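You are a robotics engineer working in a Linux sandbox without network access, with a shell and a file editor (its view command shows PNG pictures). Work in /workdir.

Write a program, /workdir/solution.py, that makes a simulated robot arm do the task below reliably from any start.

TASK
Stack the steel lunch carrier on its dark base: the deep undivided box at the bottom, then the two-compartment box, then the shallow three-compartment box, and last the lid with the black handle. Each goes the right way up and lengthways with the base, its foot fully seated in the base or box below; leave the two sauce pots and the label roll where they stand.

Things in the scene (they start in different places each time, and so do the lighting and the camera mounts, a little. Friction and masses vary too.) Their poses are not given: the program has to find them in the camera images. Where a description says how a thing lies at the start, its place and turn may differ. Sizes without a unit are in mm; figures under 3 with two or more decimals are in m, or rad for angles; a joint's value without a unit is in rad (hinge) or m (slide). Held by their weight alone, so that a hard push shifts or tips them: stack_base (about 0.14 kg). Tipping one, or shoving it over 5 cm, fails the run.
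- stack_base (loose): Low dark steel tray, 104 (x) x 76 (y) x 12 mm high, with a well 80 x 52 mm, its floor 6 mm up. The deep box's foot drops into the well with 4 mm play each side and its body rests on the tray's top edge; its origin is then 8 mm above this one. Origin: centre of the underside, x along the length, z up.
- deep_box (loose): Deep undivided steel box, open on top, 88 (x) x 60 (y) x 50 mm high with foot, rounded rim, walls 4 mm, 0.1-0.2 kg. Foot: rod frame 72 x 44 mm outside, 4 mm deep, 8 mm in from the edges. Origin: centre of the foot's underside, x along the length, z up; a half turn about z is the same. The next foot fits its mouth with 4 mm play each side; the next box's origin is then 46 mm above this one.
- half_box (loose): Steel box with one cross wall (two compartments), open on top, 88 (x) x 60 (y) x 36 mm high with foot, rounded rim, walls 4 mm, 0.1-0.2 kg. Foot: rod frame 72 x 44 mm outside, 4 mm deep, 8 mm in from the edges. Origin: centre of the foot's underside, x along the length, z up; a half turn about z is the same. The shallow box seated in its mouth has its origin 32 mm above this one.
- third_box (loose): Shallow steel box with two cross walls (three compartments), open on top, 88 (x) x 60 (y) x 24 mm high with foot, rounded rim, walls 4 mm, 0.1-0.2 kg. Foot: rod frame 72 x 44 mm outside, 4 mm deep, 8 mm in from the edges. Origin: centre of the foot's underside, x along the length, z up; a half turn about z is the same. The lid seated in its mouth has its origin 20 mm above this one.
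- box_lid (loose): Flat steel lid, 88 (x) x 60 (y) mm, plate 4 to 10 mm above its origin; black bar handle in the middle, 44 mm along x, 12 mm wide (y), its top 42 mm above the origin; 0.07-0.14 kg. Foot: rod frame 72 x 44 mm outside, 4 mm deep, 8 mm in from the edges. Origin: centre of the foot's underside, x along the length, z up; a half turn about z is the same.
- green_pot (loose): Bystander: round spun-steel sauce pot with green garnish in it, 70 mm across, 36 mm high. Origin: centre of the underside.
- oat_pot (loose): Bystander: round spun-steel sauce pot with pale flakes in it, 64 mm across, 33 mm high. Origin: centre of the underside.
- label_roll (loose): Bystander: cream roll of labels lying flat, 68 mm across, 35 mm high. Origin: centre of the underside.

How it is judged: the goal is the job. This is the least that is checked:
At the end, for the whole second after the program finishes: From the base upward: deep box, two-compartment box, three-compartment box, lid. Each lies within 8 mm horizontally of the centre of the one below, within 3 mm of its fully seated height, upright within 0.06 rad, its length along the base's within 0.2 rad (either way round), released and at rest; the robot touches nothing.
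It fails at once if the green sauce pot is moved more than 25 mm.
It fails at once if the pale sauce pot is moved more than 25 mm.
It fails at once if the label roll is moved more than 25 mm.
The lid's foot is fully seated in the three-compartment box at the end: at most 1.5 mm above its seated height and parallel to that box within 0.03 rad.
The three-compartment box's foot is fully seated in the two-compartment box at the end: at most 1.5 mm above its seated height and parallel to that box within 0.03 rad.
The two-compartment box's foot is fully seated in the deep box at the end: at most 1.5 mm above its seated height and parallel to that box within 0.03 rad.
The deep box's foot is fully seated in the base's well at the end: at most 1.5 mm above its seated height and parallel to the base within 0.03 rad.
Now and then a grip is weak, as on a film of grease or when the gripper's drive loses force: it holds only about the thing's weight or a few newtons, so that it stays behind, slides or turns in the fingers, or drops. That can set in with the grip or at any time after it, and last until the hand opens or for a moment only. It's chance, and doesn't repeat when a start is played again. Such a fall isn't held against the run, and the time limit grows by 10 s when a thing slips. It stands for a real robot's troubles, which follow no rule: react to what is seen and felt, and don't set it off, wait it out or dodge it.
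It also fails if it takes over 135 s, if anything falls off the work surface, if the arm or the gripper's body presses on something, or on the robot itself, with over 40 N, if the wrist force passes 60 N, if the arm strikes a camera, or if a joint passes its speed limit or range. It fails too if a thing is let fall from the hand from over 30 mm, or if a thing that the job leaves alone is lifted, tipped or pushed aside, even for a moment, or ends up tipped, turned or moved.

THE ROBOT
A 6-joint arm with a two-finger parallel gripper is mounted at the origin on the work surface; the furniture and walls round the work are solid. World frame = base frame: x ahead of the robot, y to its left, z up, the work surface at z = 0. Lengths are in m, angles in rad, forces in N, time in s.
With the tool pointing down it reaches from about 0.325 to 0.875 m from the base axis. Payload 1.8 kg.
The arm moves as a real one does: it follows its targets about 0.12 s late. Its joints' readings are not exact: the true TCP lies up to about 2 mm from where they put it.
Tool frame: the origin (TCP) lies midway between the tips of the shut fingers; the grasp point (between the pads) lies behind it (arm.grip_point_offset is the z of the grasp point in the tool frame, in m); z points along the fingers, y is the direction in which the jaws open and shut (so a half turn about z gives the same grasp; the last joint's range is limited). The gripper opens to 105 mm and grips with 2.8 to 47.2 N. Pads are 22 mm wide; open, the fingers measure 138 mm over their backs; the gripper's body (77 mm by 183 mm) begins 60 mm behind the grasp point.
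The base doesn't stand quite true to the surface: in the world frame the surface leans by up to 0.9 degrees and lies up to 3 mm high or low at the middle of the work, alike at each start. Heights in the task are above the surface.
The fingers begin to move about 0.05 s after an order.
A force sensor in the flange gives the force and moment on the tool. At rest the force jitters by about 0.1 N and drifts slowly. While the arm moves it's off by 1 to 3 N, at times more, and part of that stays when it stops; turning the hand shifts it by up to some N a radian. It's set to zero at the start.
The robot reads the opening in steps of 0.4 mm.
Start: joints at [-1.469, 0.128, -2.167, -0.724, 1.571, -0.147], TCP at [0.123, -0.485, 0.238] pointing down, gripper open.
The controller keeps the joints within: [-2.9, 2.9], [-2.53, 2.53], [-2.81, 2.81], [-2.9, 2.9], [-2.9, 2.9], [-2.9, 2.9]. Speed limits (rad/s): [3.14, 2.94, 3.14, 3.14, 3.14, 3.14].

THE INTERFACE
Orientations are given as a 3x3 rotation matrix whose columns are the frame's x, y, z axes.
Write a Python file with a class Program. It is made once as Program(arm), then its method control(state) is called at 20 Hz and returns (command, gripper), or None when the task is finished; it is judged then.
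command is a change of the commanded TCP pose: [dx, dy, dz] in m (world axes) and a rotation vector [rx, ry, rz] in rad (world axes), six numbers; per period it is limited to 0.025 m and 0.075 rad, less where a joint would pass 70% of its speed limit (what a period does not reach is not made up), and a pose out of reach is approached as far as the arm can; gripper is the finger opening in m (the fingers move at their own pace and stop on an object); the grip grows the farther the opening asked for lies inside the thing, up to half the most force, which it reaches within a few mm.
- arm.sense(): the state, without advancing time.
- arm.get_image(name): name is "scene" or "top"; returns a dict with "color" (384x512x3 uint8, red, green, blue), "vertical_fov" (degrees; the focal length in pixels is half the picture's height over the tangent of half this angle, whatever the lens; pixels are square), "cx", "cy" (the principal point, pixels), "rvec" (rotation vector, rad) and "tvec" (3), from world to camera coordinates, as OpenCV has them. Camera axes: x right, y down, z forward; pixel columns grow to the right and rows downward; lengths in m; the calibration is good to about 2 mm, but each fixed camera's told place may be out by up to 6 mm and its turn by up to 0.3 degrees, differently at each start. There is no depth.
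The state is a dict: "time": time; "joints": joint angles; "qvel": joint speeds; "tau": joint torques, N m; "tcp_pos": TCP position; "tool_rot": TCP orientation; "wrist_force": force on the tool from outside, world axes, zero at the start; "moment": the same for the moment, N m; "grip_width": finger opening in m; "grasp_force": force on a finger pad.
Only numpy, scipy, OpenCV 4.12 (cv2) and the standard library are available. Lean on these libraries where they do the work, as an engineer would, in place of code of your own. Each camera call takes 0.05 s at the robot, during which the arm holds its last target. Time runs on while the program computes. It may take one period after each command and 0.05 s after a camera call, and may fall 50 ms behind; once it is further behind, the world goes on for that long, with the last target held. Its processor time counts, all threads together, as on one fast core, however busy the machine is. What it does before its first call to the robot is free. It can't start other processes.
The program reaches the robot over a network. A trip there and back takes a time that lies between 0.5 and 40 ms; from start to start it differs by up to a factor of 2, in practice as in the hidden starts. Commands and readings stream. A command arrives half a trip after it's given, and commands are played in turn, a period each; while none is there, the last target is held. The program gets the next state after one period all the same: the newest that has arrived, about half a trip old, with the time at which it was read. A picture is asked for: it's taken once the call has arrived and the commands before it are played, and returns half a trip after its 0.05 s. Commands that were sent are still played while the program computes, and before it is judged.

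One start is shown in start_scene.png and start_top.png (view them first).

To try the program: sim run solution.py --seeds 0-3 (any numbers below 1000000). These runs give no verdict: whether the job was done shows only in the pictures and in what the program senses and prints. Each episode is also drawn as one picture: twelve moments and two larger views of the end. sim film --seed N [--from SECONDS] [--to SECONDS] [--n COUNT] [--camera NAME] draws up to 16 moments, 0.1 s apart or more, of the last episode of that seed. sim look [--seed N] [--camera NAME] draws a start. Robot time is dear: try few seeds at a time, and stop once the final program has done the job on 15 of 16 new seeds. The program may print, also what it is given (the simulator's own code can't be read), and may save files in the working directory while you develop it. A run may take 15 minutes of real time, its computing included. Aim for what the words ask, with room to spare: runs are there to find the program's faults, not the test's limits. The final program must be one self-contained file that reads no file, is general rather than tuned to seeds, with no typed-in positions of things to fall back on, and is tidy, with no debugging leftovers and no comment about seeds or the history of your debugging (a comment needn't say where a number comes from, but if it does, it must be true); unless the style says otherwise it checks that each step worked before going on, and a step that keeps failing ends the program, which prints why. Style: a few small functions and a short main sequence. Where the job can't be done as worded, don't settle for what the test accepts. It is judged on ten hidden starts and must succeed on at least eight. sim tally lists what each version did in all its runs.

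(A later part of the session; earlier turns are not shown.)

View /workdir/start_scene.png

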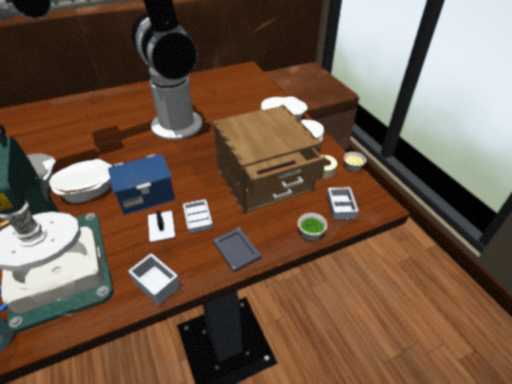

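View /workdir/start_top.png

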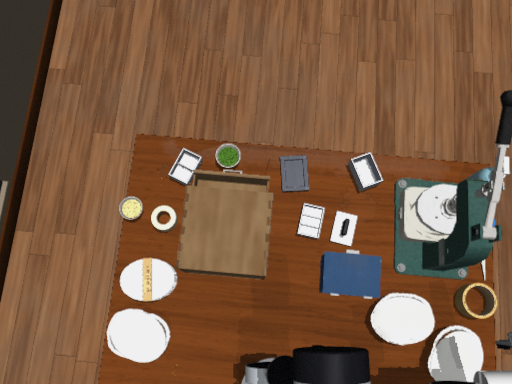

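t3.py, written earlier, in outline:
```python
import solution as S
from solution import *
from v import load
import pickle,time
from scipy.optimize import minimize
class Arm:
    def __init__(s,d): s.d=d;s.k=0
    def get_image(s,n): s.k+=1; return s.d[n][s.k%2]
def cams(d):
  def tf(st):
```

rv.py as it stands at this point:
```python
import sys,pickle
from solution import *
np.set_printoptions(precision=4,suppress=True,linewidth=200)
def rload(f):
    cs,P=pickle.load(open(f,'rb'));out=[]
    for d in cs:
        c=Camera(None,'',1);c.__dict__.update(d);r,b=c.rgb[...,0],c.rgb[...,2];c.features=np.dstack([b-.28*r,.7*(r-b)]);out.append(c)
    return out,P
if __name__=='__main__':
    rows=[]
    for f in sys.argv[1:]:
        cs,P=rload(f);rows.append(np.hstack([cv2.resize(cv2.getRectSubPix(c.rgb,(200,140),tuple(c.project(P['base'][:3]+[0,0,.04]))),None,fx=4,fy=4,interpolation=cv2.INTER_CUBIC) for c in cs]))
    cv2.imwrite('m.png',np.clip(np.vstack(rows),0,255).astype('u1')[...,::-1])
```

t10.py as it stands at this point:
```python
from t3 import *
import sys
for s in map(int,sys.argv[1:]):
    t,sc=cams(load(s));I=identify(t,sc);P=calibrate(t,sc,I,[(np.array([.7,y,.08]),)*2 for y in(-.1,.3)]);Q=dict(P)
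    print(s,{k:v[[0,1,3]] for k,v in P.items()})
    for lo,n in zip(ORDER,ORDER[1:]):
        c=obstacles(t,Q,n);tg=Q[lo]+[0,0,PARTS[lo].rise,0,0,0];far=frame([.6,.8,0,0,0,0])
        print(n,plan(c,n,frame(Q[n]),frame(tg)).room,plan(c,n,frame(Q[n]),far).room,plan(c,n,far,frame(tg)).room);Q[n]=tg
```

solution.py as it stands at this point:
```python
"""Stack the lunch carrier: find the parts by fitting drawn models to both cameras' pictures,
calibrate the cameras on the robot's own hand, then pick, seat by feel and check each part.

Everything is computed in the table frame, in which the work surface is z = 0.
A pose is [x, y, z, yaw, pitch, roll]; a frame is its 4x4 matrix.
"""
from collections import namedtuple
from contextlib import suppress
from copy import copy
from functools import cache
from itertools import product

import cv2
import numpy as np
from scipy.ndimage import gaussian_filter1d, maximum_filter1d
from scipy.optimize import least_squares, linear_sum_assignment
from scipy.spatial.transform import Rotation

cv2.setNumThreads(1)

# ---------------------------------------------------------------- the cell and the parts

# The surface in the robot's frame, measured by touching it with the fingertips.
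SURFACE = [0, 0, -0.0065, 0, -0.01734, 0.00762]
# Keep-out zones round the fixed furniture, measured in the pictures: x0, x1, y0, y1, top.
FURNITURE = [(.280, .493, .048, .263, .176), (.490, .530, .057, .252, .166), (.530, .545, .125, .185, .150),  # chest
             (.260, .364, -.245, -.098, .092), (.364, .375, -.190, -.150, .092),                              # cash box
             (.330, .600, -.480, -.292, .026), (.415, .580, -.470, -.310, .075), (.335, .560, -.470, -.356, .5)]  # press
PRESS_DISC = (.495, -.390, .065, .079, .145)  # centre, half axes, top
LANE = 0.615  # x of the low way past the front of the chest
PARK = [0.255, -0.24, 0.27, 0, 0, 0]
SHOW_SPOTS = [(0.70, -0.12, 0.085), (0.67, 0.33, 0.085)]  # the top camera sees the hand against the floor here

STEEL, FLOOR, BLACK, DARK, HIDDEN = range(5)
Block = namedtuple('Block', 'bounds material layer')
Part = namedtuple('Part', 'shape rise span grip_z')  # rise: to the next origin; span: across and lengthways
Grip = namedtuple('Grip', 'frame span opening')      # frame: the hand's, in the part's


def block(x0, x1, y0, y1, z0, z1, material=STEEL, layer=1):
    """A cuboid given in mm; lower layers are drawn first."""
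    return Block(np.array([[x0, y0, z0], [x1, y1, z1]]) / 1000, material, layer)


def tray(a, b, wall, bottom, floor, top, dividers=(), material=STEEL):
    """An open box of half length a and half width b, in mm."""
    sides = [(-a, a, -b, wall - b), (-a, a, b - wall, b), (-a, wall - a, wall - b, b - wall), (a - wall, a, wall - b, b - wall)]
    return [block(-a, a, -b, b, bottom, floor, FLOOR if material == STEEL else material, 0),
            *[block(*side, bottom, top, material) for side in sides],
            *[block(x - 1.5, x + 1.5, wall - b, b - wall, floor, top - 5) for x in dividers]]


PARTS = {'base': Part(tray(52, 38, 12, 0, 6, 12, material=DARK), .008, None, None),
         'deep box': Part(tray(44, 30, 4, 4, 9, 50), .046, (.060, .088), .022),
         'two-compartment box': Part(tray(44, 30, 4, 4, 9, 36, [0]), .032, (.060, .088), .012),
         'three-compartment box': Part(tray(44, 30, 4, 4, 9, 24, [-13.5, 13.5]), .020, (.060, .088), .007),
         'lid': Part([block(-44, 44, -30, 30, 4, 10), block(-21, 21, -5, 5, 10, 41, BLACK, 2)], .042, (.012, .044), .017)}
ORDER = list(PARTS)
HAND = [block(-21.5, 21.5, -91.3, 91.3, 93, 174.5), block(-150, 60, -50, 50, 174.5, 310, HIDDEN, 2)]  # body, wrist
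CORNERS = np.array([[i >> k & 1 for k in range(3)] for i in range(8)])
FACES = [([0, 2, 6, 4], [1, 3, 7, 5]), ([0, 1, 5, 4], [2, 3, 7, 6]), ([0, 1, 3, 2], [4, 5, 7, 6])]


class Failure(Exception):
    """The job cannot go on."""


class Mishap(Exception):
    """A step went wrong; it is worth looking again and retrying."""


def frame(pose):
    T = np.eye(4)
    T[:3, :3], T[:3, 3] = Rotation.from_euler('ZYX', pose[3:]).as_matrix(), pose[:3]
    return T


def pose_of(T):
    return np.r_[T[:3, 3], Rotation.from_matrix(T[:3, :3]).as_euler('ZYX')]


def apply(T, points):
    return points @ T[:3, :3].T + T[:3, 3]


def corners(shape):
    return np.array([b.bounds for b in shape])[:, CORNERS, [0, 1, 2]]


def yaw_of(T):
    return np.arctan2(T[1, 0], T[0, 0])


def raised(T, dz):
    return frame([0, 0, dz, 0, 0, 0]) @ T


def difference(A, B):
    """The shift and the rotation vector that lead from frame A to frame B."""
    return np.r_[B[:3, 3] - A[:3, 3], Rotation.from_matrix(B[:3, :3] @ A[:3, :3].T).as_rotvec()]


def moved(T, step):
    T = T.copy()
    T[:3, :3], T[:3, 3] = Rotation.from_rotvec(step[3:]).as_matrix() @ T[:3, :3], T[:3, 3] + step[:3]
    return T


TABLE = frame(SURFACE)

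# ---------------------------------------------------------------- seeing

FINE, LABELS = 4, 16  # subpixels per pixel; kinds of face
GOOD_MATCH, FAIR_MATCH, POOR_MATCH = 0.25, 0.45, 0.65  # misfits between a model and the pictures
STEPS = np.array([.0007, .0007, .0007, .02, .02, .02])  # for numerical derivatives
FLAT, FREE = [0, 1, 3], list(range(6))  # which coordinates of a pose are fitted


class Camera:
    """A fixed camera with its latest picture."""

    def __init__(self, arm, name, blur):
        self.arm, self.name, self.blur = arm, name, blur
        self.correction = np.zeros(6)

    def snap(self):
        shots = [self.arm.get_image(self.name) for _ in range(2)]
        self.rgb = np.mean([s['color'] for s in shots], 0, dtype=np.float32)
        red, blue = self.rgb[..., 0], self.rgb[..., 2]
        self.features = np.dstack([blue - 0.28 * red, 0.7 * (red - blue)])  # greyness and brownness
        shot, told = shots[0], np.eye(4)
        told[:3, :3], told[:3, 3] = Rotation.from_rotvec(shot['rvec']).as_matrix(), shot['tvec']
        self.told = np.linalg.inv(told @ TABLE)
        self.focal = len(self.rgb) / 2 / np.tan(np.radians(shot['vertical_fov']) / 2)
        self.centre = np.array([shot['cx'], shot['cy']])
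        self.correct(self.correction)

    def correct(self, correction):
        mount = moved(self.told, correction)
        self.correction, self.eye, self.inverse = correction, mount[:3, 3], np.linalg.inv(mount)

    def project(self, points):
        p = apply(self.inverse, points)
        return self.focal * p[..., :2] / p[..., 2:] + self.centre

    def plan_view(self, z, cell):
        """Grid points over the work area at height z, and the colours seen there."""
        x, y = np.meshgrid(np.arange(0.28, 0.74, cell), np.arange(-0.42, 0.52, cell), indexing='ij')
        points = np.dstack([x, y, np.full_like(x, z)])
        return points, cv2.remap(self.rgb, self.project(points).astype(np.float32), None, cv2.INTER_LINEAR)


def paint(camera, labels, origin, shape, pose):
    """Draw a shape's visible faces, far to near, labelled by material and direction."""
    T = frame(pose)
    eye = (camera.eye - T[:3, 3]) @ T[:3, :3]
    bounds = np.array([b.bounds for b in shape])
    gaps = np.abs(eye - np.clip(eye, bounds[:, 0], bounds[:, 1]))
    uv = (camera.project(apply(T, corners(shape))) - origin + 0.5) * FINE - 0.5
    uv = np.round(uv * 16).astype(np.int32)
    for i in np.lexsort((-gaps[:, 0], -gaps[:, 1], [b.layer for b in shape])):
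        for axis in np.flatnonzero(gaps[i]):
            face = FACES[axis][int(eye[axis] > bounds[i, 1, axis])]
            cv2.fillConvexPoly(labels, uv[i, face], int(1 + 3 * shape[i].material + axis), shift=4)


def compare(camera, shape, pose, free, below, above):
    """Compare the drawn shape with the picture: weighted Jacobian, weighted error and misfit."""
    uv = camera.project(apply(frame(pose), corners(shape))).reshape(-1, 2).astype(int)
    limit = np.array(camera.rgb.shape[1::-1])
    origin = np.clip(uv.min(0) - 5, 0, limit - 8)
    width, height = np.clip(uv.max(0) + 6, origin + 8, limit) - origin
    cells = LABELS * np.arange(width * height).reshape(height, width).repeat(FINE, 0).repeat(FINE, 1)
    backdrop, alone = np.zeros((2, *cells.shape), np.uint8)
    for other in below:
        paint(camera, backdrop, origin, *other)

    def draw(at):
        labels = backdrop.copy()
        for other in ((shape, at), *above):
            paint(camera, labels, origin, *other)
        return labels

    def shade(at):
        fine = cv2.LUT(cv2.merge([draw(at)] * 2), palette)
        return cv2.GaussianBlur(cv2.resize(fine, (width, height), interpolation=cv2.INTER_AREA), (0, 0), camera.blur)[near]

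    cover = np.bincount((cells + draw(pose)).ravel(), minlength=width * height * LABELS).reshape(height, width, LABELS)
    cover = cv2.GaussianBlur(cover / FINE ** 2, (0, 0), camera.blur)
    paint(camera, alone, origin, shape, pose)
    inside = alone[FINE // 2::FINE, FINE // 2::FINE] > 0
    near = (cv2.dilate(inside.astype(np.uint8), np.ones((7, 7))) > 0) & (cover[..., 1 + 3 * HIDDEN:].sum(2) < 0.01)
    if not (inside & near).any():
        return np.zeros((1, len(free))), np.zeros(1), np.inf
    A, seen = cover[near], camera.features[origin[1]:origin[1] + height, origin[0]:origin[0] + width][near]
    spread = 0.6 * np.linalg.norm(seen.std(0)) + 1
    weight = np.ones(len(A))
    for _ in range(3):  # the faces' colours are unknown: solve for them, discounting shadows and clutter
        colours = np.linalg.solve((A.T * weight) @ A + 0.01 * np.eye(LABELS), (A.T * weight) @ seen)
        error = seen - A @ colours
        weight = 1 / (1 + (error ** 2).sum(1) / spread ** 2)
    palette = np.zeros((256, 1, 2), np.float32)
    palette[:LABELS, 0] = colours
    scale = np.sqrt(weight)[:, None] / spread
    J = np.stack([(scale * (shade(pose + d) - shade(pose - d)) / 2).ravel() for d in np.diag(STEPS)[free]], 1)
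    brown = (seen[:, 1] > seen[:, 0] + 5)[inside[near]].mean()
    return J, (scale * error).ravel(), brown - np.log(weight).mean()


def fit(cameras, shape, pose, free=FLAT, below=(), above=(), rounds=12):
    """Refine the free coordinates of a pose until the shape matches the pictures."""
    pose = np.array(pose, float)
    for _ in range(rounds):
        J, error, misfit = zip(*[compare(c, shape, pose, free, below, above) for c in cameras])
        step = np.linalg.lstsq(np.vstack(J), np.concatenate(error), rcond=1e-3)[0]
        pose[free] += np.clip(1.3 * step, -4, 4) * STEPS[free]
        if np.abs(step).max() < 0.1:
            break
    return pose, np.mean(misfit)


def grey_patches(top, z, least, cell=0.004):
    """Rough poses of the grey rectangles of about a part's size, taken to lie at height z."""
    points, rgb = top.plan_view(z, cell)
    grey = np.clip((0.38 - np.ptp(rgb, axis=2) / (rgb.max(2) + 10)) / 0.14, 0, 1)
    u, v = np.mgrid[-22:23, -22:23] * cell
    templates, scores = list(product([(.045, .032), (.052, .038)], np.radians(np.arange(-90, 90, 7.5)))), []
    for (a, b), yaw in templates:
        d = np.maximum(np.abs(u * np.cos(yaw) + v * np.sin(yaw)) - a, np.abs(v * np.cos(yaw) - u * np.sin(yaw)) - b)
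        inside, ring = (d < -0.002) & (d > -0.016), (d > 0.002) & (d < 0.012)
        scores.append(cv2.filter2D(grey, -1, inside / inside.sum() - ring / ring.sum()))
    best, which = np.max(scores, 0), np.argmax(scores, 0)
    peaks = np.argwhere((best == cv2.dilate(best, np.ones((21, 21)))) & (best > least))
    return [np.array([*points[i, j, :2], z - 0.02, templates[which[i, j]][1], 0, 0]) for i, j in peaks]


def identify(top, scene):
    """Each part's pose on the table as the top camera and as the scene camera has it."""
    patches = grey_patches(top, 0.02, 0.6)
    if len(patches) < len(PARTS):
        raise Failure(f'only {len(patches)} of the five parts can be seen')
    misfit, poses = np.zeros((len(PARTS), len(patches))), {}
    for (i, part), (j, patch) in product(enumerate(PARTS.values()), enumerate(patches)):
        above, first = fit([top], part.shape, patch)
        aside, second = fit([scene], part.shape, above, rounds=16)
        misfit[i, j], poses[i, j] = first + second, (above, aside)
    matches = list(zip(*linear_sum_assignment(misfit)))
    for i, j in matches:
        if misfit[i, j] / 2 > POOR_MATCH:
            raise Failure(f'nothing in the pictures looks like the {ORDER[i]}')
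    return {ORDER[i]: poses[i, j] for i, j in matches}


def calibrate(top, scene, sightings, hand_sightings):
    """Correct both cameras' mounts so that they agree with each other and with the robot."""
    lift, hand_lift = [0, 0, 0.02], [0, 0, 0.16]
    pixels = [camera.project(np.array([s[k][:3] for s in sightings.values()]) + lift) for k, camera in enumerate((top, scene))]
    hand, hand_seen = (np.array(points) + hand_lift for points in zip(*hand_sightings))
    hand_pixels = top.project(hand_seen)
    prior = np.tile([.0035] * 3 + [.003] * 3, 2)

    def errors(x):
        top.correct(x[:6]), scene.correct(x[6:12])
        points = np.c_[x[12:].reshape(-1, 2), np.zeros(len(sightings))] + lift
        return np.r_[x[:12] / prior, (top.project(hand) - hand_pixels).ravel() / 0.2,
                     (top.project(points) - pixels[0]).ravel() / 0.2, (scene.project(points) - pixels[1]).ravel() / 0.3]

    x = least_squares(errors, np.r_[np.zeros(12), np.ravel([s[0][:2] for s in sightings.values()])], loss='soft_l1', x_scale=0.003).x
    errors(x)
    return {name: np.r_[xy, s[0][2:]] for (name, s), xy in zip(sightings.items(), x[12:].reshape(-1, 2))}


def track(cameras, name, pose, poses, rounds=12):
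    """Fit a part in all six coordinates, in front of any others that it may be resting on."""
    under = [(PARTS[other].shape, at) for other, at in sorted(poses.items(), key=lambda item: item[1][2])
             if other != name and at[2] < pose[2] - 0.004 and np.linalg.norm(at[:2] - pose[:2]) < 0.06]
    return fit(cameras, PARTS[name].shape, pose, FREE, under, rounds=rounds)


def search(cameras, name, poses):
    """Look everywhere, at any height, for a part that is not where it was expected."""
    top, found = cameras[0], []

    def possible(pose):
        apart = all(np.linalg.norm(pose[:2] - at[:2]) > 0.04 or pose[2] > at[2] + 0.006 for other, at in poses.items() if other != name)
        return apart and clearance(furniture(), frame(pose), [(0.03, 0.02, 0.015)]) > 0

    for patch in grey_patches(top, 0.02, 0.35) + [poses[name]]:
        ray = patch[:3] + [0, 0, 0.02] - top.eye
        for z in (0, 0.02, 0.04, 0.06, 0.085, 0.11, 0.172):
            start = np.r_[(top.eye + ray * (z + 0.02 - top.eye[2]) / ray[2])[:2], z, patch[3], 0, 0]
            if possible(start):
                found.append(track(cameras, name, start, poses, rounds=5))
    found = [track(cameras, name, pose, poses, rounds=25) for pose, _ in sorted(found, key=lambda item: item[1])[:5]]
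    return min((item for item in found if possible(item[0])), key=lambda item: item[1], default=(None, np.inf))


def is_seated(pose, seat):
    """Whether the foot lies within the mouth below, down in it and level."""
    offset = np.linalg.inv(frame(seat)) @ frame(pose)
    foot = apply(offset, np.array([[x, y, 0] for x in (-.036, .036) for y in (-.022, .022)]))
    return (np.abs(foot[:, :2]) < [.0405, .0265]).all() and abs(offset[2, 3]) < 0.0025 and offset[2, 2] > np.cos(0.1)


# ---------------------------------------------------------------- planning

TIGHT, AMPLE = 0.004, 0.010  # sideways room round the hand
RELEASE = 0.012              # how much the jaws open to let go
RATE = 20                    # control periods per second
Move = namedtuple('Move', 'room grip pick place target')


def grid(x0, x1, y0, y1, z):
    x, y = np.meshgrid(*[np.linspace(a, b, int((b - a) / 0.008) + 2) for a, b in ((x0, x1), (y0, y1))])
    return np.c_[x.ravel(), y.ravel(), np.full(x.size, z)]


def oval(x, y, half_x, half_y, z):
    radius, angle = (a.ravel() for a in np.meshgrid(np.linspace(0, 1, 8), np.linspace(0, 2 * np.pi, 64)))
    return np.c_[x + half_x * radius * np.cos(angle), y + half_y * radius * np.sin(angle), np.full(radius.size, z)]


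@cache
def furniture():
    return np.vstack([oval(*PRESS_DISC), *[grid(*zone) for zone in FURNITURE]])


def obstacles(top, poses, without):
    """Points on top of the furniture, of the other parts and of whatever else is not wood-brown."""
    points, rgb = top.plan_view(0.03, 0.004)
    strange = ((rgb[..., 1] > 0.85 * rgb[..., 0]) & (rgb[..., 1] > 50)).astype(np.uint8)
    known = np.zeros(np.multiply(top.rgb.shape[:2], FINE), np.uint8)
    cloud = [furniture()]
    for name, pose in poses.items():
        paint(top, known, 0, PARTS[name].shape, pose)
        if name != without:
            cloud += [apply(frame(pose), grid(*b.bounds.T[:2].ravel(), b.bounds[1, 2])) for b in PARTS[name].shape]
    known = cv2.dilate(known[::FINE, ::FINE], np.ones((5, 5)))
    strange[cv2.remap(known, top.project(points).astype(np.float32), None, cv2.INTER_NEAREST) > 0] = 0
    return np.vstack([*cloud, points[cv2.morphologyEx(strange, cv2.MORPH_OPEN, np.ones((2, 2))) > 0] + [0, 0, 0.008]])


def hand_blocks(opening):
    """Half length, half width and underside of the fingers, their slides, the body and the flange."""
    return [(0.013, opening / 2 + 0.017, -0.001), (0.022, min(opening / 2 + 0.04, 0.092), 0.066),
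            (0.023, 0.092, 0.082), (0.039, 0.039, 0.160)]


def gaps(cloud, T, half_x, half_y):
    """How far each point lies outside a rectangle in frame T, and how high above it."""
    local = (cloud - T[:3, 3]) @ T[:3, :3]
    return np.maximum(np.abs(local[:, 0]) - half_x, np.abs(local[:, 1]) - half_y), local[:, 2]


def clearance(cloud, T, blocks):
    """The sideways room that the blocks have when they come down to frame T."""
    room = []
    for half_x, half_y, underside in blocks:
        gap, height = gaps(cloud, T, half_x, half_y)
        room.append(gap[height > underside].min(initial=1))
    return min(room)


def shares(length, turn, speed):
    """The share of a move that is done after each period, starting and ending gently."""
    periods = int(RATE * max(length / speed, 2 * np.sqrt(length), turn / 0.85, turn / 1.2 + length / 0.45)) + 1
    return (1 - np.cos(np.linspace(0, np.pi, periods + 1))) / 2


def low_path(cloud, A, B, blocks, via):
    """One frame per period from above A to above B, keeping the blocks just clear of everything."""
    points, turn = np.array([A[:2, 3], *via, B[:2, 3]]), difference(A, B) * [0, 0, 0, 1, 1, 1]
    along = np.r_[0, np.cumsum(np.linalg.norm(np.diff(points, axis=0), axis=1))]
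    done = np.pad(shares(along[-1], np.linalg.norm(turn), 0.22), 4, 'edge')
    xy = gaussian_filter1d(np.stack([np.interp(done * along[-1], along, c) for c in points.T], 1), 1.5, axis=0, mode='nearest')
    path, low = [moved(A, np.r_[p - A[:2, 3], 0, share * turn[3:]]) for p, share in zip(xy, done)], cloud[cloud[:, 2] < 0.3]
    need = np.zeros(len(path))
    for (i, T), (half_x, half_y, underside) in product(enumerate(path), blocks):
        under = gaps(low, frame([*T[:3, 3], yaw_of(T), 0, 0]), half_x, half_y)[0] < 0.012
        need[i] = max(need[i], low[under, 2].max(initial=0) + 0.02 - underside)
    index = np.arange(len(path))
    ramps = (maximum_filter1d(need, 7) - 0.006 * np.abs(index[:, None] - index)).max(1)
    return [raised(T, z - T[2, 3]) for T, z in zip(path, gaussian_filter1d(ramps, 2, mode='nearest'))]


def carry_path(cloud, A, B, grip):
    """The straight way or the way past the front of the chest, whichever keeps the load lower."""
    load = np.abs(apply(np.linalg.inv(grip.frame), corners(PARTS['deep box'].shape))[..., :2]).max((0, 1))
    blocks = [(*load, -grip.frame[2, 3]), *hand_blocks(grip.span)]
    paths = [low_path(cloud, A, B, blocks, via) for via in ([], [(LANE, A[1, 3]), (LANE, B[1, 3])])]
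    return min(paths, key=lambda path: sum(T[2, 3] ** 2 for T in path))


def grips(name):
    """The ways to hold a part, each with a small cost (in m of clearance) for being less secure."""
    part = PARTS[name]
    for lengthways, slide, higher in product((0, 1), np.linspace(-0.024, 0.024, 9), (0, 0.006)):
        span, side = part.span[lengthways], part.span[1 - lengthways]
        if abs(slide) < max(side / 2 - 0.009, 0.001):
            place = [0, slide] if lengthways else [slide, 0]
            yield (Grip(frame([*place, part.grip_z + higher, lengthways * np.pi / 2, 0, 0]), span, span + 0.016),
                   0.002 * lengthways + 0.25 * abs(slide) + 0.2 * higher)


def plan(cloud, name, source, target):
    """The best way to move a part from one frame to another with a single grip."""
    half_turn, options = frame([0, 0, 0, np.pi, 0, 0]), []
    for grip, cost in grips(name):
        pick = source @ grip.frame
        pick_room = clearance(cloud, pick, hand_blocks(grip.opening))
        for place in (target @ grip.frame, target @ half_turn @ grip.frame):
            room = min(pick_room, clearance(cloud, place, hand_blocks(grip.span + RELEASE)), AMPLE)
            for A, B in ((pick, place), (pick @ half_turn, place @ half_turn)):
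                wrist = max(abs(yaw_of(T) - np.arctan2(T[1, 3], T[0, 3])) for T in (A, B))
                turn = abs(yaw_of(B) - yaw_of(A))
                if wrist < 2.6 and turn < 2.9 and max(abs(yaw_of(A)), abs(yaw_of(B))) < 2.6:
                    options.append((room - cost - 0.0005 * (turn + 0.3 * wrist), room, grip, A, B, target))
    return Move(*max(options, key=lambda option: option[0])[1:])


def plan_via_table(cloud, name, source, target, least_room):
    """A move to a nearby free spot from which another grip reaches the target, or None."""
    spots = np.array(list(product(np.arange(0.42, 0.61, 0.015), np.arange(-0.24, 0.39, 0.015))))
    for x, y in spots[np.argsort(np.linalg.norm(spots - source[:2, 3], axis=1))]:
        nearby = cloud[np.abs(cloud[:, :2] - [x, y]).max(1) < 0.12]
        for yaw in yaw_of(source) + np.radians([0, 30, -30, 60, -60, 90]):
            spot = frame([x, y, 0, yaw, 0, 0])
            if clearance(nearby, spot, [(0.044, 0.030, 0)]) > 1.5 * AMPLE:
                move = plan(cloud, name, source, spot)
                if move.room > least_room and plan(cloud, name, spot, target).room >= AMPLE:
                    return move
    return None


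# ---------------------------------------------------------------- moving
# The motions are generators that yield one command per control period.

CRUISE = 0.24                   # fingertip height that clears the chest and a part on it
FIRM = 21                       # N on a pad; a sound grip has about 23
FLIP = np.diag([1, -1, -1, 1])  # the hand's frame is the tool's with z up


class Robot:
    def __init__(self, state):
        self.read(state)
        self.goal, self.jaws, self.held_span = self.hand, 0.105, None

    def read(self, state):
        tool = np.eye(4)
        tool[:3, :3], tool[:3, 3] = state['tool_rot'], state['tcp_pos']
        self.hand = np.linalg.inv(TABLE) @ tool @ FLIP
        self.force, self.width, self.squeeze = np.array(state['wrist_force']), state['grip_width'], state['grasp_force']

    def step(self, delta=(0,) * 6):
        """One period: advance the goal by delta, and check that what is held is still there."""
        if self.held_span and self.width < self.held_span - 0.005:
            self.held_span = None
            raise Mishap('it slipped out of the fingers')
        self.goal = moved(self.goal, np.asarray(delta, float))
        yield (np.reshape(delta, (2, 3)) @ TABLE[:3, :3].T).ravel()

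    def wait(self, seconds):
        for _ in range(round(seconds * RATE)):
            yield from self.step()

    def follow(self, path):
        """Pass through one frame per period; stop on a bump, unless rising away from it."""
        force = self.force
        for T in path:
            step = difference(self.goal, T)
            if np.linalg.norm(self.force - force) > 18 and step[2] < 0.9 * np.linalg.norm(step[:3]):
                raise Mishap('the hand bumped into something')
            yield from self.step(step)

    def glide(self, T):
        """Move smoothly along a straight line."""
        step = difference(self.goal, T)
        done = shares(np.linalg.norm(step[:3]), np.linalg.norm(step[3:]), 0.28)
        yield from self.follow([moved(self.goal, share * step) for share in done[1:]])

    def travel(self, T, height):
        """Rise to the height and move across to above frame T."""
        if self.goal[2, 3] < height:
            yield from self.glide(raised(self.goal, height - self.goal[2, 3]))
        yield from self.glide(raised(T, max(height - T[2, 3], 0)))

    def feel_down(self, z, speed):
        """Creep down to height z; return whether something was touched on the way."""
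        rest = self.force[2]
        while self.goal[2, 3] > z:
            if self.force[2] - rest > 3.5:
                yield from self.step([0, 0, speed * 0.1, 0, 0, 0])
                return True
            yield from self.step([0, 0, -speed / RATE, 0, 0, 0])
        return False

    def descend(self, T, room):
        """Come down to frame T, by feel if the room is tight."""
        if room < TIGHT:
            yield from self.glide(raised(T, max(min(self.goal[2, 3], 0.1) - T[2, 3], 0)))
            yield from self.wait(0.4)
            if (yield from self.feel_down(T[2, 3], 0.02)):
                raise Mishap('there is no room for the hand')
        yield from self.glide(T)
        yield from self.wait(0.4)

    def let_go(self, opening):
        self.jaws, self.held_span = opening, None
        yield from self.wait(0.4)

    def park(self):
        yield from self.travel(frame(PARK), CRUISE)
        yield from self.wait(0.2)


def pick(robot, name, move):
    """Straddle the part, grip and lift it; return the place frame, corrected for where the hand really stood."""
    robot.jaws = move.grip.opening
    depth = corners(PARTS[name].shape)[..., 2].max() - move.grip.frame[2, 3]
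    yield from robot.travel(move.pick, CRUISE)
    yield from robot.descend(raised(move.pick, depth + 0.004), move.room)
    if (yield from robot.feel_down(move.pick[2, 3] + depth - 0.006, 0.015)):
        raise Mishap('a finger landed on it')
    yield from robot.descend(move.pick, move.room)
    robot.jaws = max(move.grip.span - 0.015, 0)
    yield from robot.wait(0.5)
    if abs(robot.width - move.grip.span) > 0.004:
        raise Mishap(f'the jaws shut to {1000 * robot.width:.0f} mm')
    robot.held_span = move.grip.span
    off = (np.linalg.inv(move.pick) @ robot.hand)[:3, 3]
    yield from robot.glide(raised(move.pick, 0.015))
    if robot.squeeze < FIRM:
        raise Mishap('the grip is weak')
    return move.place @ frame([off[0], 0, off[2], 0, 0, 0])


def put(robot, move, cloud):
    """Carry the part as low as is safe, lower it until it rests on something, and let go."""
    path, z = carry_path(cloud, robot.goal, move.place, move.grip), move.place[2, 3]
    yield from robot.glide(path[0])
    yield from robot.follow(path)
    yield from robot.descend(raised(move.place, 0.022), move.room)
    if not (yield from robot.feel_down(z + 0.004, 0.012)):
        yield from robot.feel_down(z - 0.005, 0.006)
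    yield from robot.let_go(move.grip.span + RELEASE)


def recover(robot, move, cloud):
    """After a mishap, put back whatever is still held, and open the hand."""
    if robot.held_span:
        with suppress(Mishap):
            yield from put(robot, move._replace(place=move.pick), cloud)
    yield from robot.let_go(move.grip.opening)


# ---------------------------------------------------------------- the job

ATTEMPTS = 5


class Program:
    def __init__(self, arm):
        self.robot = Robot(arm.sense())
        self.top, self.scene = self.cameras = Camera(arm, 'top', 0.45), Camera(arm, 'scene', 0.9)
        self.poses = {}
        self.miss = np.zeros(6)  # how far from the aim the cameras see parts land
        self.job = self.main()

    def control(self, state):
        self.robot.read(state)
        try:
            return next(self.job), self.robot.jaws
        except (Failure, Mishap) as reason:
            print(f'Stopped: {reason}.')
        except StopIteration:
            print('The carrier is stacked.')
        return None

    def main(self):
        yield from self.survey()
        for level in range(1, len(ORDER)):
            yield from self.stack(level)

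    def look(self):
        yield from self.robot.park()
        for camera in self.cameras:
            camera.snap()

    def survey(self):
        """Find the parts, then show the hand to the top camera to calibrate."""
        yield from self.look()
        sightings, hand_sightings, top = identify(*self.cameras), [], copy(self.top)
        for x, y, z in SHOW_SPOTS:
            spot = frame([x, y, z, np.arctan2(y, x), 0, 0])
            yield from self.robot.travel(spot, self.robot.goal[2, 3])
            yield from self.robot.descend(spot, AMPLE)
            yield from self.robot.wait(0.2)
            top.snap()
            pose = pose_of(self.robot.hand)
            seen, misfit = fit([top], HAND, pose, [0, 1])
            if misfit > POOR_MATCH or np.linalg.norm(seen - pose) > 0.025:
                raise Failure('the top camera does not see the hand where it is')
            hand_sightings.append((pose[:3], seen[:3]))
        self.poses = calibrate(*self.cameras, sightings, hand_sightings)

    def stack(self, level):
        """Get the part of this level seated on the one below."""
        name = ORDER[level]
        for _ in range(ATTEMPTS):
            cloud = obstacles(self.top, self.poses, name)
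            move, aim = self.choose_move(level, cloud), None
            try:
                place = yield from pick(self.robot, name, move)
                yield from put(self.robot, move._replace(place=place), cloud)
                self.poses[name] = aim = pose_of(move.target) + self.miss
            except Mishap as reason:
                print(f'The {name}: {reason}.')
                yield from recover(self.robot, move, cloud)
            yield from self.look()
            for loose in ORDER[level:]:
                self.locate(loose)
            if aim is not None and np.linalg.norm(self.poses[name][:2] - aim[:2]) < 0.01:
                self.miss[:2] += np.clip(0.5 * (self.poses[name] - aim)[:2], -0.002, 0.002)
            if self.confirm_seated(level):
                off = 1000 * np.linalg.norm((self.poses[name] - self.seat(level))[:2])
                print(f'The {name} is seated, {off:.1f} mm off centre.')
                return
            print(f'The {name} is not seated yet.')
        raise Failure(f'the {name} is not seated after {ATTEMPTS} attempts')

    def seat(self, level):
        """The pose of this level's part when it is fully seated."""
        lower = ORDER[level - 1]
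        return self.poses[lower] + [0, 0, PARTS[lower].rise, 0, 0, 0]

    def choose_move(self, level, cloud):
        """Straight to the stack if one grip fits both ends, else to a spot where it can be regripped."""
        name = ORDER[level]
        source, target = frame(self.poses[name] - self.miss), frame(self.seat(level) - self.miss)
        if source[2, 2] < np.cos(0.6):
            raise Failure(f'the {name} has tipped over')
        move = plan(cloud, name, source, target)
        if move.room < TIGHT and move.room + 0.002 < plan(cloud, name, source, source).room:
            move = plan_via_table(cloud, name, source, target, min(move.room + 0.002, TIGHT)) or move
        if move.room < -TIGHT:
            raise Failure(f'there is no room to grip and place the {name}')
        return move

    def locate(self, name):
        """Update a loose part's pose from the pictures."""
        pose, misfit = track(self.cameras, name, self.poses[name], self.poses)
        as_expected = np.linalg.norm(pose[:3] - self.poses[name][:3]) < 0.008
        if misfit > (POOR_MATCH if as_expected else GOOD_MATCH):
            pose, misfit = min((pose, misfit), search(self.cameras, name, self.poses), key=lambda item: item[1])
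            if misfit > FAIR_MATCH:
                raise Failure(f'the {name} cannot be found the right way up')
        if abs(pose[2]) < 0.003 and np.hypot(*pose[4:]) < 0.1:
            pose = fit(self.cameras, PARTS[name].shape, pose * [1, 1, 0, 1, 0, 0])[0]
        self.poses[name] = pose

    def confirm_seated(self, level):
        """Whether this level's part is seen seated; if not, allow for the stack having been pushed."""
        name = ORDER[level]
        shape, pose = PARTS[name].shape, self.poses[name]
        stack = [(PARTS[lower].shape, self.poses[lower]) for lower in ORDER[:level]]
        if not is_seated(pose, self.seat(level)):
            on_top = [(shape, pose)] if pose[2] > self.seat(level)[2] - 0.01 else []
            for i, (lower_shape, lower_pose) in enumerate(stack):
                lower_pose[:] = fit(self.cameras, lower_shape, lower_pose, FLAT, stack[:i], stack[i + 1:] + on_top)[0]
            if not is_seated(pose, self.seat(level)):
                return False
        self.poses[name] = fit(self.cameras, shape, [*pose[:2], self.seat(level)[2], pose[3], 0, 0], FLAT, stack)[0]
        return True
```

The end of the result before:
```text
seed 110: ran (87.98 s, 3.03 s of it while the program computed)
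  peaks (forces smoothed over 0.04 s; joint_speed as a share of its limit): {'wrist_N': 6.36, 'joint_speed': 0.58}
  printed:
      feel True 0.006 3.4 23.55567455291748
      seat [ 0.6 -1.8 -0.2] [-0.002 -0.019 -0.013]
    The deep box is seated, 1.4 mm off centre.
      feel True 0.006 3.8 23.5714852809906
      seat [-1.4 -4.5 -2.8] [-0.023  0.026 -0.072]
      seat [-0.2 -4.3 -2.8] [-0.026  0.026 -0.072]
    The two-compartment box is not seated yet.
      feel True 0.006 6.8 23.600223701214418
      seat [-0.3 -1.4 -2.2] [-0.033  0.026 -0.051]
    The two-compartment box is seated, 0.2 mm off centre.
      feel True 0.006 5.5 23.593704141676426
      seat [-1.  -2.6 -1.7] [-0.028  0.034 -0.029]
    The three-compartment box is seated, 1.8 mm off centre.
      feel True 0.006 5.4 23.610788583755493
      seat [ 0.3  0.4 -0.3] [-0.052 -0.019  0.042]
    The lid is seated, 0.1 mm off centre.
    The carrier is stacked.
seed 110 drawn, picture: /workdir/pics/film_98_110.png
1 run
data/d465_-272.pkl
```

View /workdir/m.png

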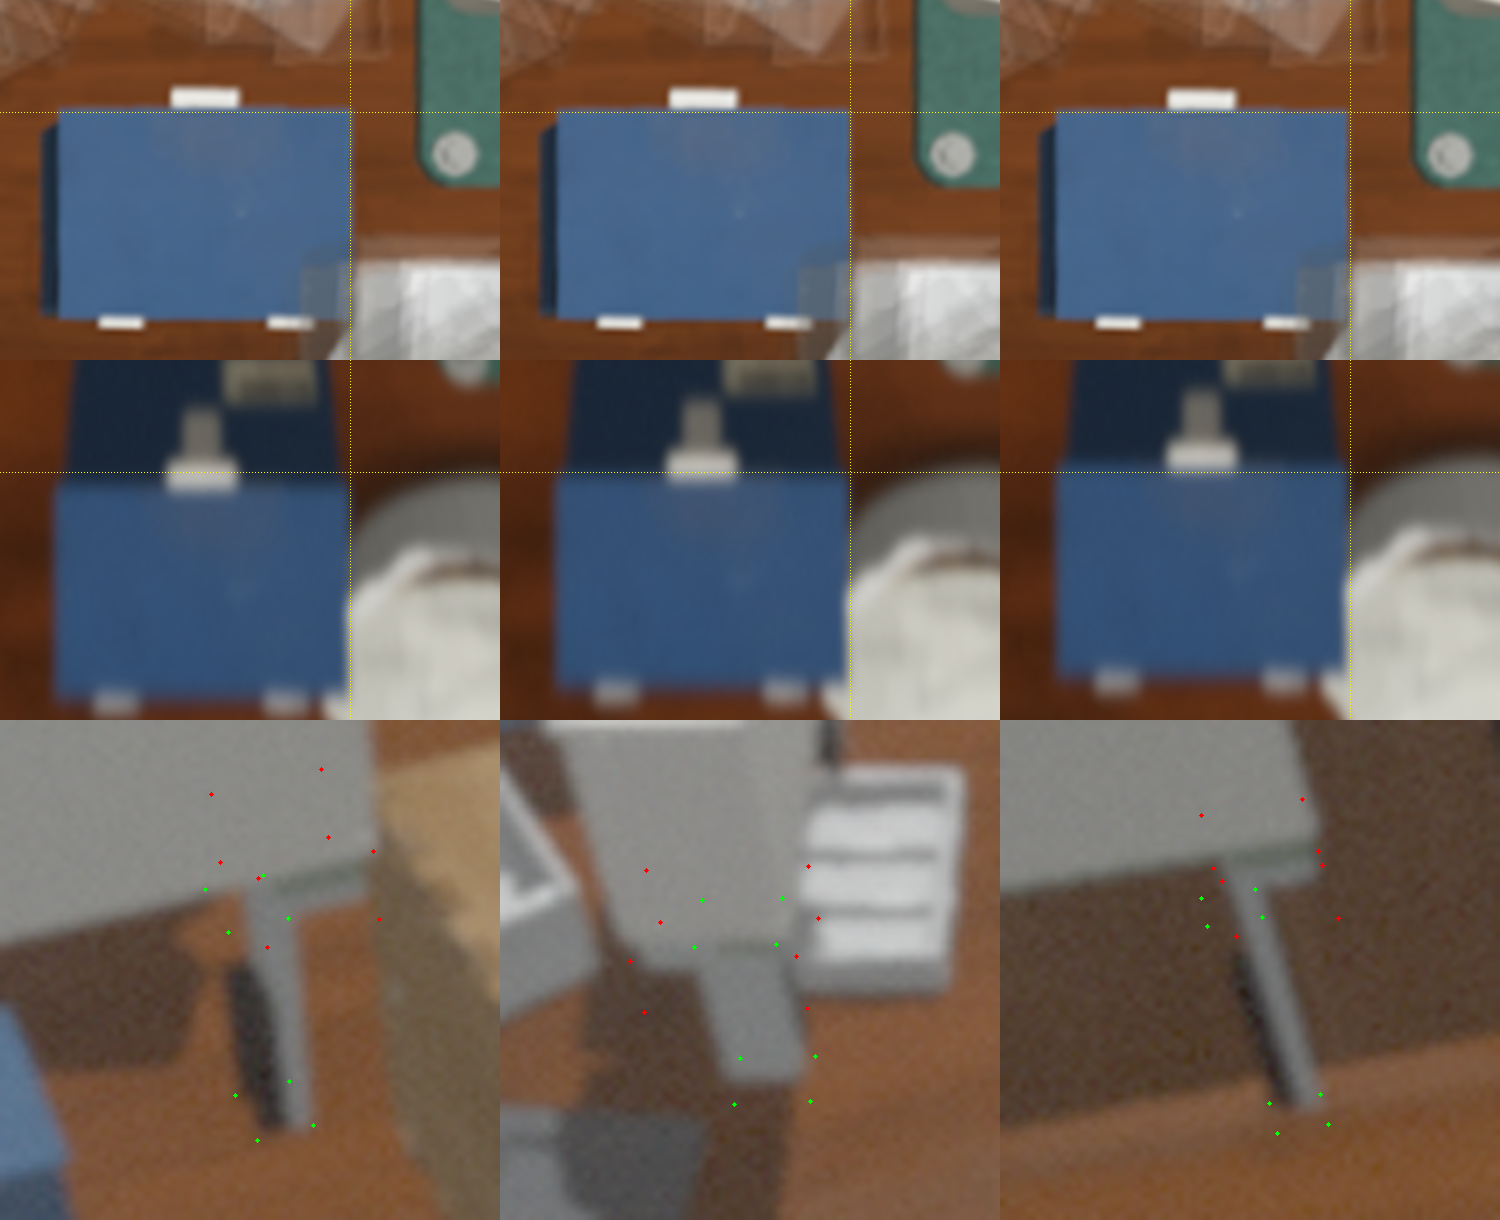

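```bash
cd /workdir; cp solution.py v1.py; python3 - <<'E'
s=open('solution.py').read()
def rep(a,b):
    global s
    assert a in s,a
    s=s.replace(a,b)
rep("(.260, .364, -.245, -.098, .092), (.364, .375, -.190, -.150, .092),","(.260, .366, -.245, -.098, .090), (.366, .376, -.190, -.154, .090),")
rep('''class Camera:
    """A fixed camera with its latest picture."""
''','''def features(rgb):
    """Greyness and brownness, which tell steel from wood in light and in shadow."""
    red, blue = rgb[..., 0].astype(np.float32), rgb[..., 2].astype(np.float32)
    return np.dstack([blue - 0.28 * red, 0.7 * (red - blue)])


class Camera:
    """A fixed camera with its latest picture and, once learnt, the scene without the parts."""
''')
rep('''        self.correction = np.zeros(6)
''','''        self.correction, self.empty = np.zeros(6), None
''')
rep('''        red, blue = self.rgb[..., 0], self.rgb[..., 2]
        self.features = np.dstack([blue - 0.28 * red, 0.7 * (red - blue)])  # greyness and brownness
''','''        self.features = features(self.rgb)
''')
rep('''    def plan_view(''','''    def silhouettes(self, poses):
        """A mask of the parts, with a small margin."""
        labels = np.zeros(np.multiply(self.rgb.shape[:2], FINE), np.uint8)
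        for name, pose in poses.items():
            paint(self, labels, 0, PARTS[name].shape, pose)
        return cv2.dilate(labels[FINE // 2::FINE, FINE // 2::FINE], np.ones((5, 5)))

    def learn_empty_scene(self, poses):
        self.empty = features(cv2.inpaint(self.rgb.astype(np.uint8), self.silhouettes(poses), 3, cv2.INPAINT_TELEA))

    def plan_view(''')
rep('''    known = np.zeros(np.multiply(top.rgb.shape[:2], FINE), np.uint8)
''','')
rep('''        paint(top, known, 0, PARTS[name].shape, pose)
''','')
rep('''    known = cv2.dilate(known[::FINE, ::FINE], np.ones((5, 5)))
''','')
rep("cv2.remap(known,","cv2.remap(top.silhouettes(poses),")
a=s.index("def compare(");b=s.index("def fit(")
s=s[:a]+'''def window(camera, shape, pose):
    """The corner and the size of the piece of picture round a shape."""
    uv = camera.project(apply(frame(pose), corners(shape))).reshape(-1, 2).astype(int)
    limit = np.array(camera.rgb.shape[1::-1])
    origin = np.clip(uv.min(0) - 5, 0, limit - 8)
    return origin, np.clip(uv.max(0) + 6, origin + 8, limit) - origin


def face_colours(cover, seen, spread):
    """Solve for the faces' colours, discounting shadows and clutter: colours, errors, pixel weights."""
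    weight = np.ones(len(cover))
    for _ in range(3):
        colours = np.linalg.solve((cover.T * weight) @ cover + 0.01 * np.eye(LABELS), (cover.T * weight) @ seen)
        error = seen - cover @ colours
        weight = 1 / (1 + (error ** 2).sum(1) / spread ** 2)
    return colours, error, weight


def compare(camera, shape, pose, free, below, above):
    """Compare the drawn shape with the picture: weighted Jacobian, weighted error and misfit."""
    origin, (width, height) = window(camera, shape, pose)
    crop = np.s_[origin[1]:origin[1] + height, origin[0]:origin[0] + width]
    cells = LABELS * np.arange(width * height).reshape(height, width).repeat(FINE, 0).repeat(FINE, 1)
    behind, alone = np.zeros((2, *cells.shape), np.uint8)
    paint(camera, alone, origin, shape, pose)
    for other in below:
        paint(camera, behind, origin, *other)

    def draw(at):
        labels = behind.copy()
        for other in ((shape, at), *above):
            paint(camera, labels, origin, *other)
        return labels

    def shade(at):
        image = cv2.resize(cv2.LUT(cv2.merge([draw(at)] * 3), palette), (width, height), interpolation=cv2.INTER_AREA)
        image = cv2.GaussianBlur(image, (0, 0), camera.blur)[near]
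        return image[:, :2] + image[:, 2:] * empty

    cover = np.bincount((cells + draw(pose)).ravel(), minlength=width * height * LABELS).reshape(height, width, LABELS)
    cover = cv2.GaussianBlur(cover / FINE ** 2, (0, 0), camera.blur)
    inside = alone[FINE // 2::FINE, FINE // 2::FINE] > 0
    near = (cv2.dilate(inside.astype(np.uint8), np.ones((7, 7))) > 0) & (cover[..., 1 + 3 * HIDDEN:].sum(2) < 0.01)
    if not (inside & near).any():
        return np.zeros((1, len(free))), np.zeros(1), np.inf
    cover, seen = cover[near], camera.features[crop][near]
    empty = np.zeros_like(seen) if camera.empty is None else camera.empty[crop][near]
    spread = 0.6 * np.linalg.norm(seen.std(0)) + 1
    colours, error, weight = face_colours(cover, seen - cover[:, :1] * empty, spread)
    palette = np.zeros((256, 1, 3), np.float32)  # per label: its colour, and whether the empty scene shows
    palette[:LABELS, 0, :2], palette[0, 0, 2] = colours, 1
    scale = np.sqrt(weight)[:, None] / spread
    J = np.stack([(scale * (shade(pose + d) - shade(pose - d)) / 2).ravel() for d in np.diag(STEPS)[free]], 1)
    not_steel = (seen[:, 1] > seen[:, 0] + 5) | (np.linalg.norm(seen - empty, axis=1) < 6)
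    return J, (scale * error).ravel(), not_steel[inside[near]].mean() - np.log(weight).mean()


'''+s[b:]
rep('''hand_sightings)

    def stack''','''hand_sightings)
        for camera in self.cameras:
            camera.learn_empty_scene(self.poses)
        self.poses = {name: fit(self.cameras, PARTS[name].shape, pose)[0] for name, pose in self.poses.items()}

    def stack''')
rep("(0.022, min(opening / 2 + 0.04, 0.092), 0.066)","(0.014, min(opening / 2 + 0.04, 0.092), 0.068)")
a=s.index("    part = PARTS[name]\n    for lengthways");b=s.index("def plan(")
s=s[:a]+'''    part = PARTS[name]
    depth = corners(part.shape)[..., 2].max() - part.grip_z
    for lengthways, slide, higher, play in product((0, 1), np.linspace(-0.024, 0.024, 9), (0, 0.006, 0.012), (0.016, 0.010)):
        span, side = part.span[lengthways], part.span[1 - lengthways]
        if abs(slide) < max(side / 2 - 0.009, 0.001) and depth - higher > 0.01:
            place = [0, slide] if lengthways else [slide, 0]
            yield (Grip(frame([*place, part.grip_z + higher, lengthways * np.pi / 2, 0, 0]), span, span + play),
                   0.002 * lengthways + 0.25 * abs(slide) + 0.2 * higher + 0.4 * (0.016 - play))


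'''+s[b:]
rep('''    half_turn, options = frame([0, 0, 0, np.pi, 0, 0]), []
''','''    half_turn, options = frame([0, 0, 0, np.pi, 0, 0]), []
    at_source, at_target = around(cloud, source[:2, 3]), around(cloud, target[:2, 3])
''')
rep("clearance(cloud, pick,","clearance(at_source, pick,");rep("clearance(cloud, place,","clearance(at_target, place,")
rep("nearby = cloud[np.abs(cloud[:, :2] - [x, y]).max(1) < 0.12]","nearby = around(cloud, [x, y])")
rep("def gaps(",'''def around(cloud, xy):
    return cloud[np.linalg.norm(cloud[:, :2] - xy, axis=1) < 0.14]


def gaps(''')
open('solution.py','w').write(s)
E
cat > t12.py <<'E'
from t3 import *
import glob
from rv import rload
def mk(ds):
    out=[]
    for d in ds:
        c=Camera(None,'',1);c.__dict__.update(d);out.append(c)
    return out
D=pickle.load(open('data/d465_-272.pkl','rb'));first=mk(D[0][0]);later=mk(D[1][0])
for a,b in zip(first,later): a.correct(b.correction)
P0=D[1][1].copy();I=identify(*first);P0={n:I[n][0] for n in I}
for c in first: c.learn_empty_scene(P0)
print('base',P0['base'],fit(first,PARTS['base'].shape,P0['base']))
for (ds,P),n in zip(D[1:],[1,2,2,3,4]):
    cs=mk(ds);n=ORDER[n];r=[track(cs,n,P[n],P)]
    for c,f in zip(cs,first): c.empty=f.empty
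    r.append(track(cs,n,P[n],P));print(n,*['%s %s %.2f'%(((p-P[n])[:3]*1000).round(1),(p-P[n])[3:].round(3),m) for p,m in r],sep=' | ')
print('false',track(cs,ORDER[2],np.array([.479,-.361,.028,.04,.3,-.317]),P));t0=time.time();print(search(cs,'lid',P),time.time()-t0)
for s,key in ((30,'r580_-265'),(50,'r558_-19'),(5,'r529_394'),(3,'r480_-246')):
    first=cams(load(s));fs=sorted(glob.glob(f'data/{key}_?.pkl'))
    for a,b in zip(first,rload(fs[0])[0]): a.correct(b.correction)
    I=identify(*first)
    for c in first: c.learn_empty_scene({n:I[n][0] for n in I})
    for f in fs:
        cs,P=rload(f);n=max(P,key=lambda k:P[k][2]);r=[track(cs,n,P[n],P)]
        for c,g in zip(cs,first): c.empty=g.empty
        r.append(track(cs,n,P[n],P));print(s,n[:4],*['%s %s %.2f'%(((p-P[n])[:3]*1000).round(1),(p-P[n])[3:].round(3),m) for p,m in r],sep=' | ')
rng=np.random.default_rng(0);far=frame([.6,.8,0,0,0,0])
for n in ORDER[1:]:
    t0=time.time();r=np.array([plan(furniture(),n,frame([rng.uniform(.432,.47),rng.uniform(-.255,-.2),0,rng.uniform(-.6,.6),0,0]),far).room for _ in range(150)])
    print(n,(r<.004).mean(),(r<0).mean(),(r<-.004).mean(),(time.time()-t0)/150)
E
OMP_NUM_THREADS=1 python3 t12.py; python3 t10.py 113
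```

```text
base [ 0.4651 -0.2703  0.     -0.0026  0.      0.    ] (array([ 0.4651, -0.2687,  0.    ,  0.0001,  0.    ,  0.    ]), np.float64(0.13234961452510724))
deep box | [ 0.6 -1.8 -0.2] [-0.002 -0.019 -0.013] 0.48 | [-0.5  0.4  0.7] [-0.007  0.008  0.006] 0.21
two-compartment box | [-1.4 -4.5 -2.8] [-0.023  0.026 -0.072] 0.61 | [-1.1  1.1  0.4] [-0.01   0.004  0.022] 0.26
two-compartment box | [-0.3 -1.4 -2.2] [-0.033  0.026 -0.051] 0.59 | [-0.3  3.8 -0.2] [-0.014  0.019  0.026] 0.24
three-compartment box | [-1.  -2.6 -1.7] [-0.028  0.034 -0.029] 0.54 | [-0.9  0.7 -0.3] [-0.018  0.027  0.007] 0.25
lid | [ 0.3  0.4 -0.3] [-0.052 -0.019  0.042] 0.43 | [-0.8  1.3 -1. ] [-0.03   0.019  0.055] 0.23
false (array([ 0.4856, -0.3588,  0.0073,  0.0542, -0.242 , -0.3047]), np.float64(1.3576000394766132))
(array([ 0.463 , -0.275 ,  0.1049, -0.1169,  0.0209,  0.0517]), np.float64(0.23309322492500956)) 3.156437873840332
30 | deep | [ 0.4 -0.5 -1.5] [0.001 0.002 0.019] 0.41 | [-0.3  0.2 -0.6] [-0.007  0.015  0.023] 0.33
30 | two- | [ 1.1 -0.3 -1.5] [0.002 0.016 0.02 ] 0.39 | [ 0.8  0.  -0.6] [-0.004  0.026  0.013] 0.24
30 | thre | [-2.7 -1.9 -0.5] [0.005 0.002 0.048] 0.40 | [-2.7 -1.7 -0.5] [-0.002  0.005  0.047] 0.18
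30 | lid | [-2.2 -1.7 -0.7] [ 0.02  -0.026 -0.019] 0.43 | [-2.4 -0.7 -0.1] [ 0.    -0.018  0.011] 0.21
50 | base | [ 0.1 -0.   0.1] [ 0.001 -0.011 -0.018] 0.06 | [-0.1 -0.   0.1] [ 0.001 -0.016 -0.007] 0.05
50 | base | [0.2 0.  0.2] [-0.001 -0.011 -0.018] 0.06 | [-0.  -0.   0.3] [ 0.    -0.014 -0.016] 0.05
50 | deep | [ 0.7 -3.6 -0.3] [ 0.003  0.021 -0.023] 0.22 | [ 0.8 -3.7 -0.2] [ 0.005  0.022 -0.027] 0.22
50 | two- | [ 0.8 -0.8 -0.4] [-0.007  0.027 -0.037] 0.23 | [ 0.7 -0.8 -0.5] [-0.006  0.027 -0.036] 0.24
50 | thre | [ 1.4  2.6 -0.5] [-0.011  0.015 -0.008] 0.12 | [ 1.4  2.5 -0.5] [-0.009  0.023 -0.01 ] 0.11
50 | lid | [-0.2  0.1 -0.7] [0.002 0.006 0.013] 0.14 | [-0.3  0.1 -0.9] [0.001 0.01  0.014] 0.13
5 | deep | [1.5 0.4 0.4] [-0.006  0.023  0.032] 0.15 | [1.8 0.5 0. ] [-0.006  0.019  0.034] 0.07
5 | two- | [ 1.9  0.4 -0.3] [-0.008  0.02   0.025] 0.24 | [ 2.2  0.6 -0.6] [-0.007  0.011  0.029] 0.11
5 | thre | [ 1.5  0.8 -0.4] [-0.     0.017  0.032] 0.23 | [ 1.7  0.8 -0.6] [-0.003  0.013  0.032] 0.13
5 | lid | [ 3.1 -1.  -1.4] [-0.008  0.008 -0.022] 0.11 | [ 3.3 -1.1 -1.4] [-0.008  0.008 -0.022] 0.06
3 | deep | [-1.4 -1.1  0.4] [-0.006 -0.021  0.02 ] 0.07 | [-1.7 -1.2  0.5] [-0.007 -0.026  0.021] 0.05
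3 | two- | [-0.6 -1.   0.1] [-0.004 -0.02   0.021] 0.23 | [-0.4 -1.1  0.1] [-0.005 -0.018  0.021] 0.09
3 | thre | [ 0.4 -2.2 -0.5] [ 0.004  0.014 -0.017] 0.29 | [ 0.5 -2.1 -0.1] [ 0.001  0.022 -0.011] 0.12
3 | lid | [ 0.7 -1.5 -1.1] [-0.008  0.006  0.015] 0.21 | [ 1.  -1.3 -0.3] [-0.01   0.009  0.013] 0.07
deep box 0.006666666666666667 0.0 0.0 0.016954256693522136
two-compartment box 0.013333333333333334 0.0 0.0 0.017471006711324056
three-compartment box 0.15333333333333332 0.09333333333333334 0.04666666666666667 0.011507485707600911
lid 0.0 0.0 0.0 0.006775557200113932
113 {'base': array([ 0.606 , -0.0585,  0.1066]), 'deep box': array([ 0.4618, -0.0362, -0.4913]), 'two-compartment box': array([ 0.4493, -0.2418, -0.0816]), 'three-compartment box': array([ 0.577 , -0.2188,  0.0685]), 'lid': array([0.5558, 0.3182, 0.3773])}
deep box 0.01 0.01 0.01
two-compartment box 0.0030693721013120654 0.0030693721013120654 0.01
three-compartment box 0.01 0.01 0.01
lid 0.01 0.01 0.01
```

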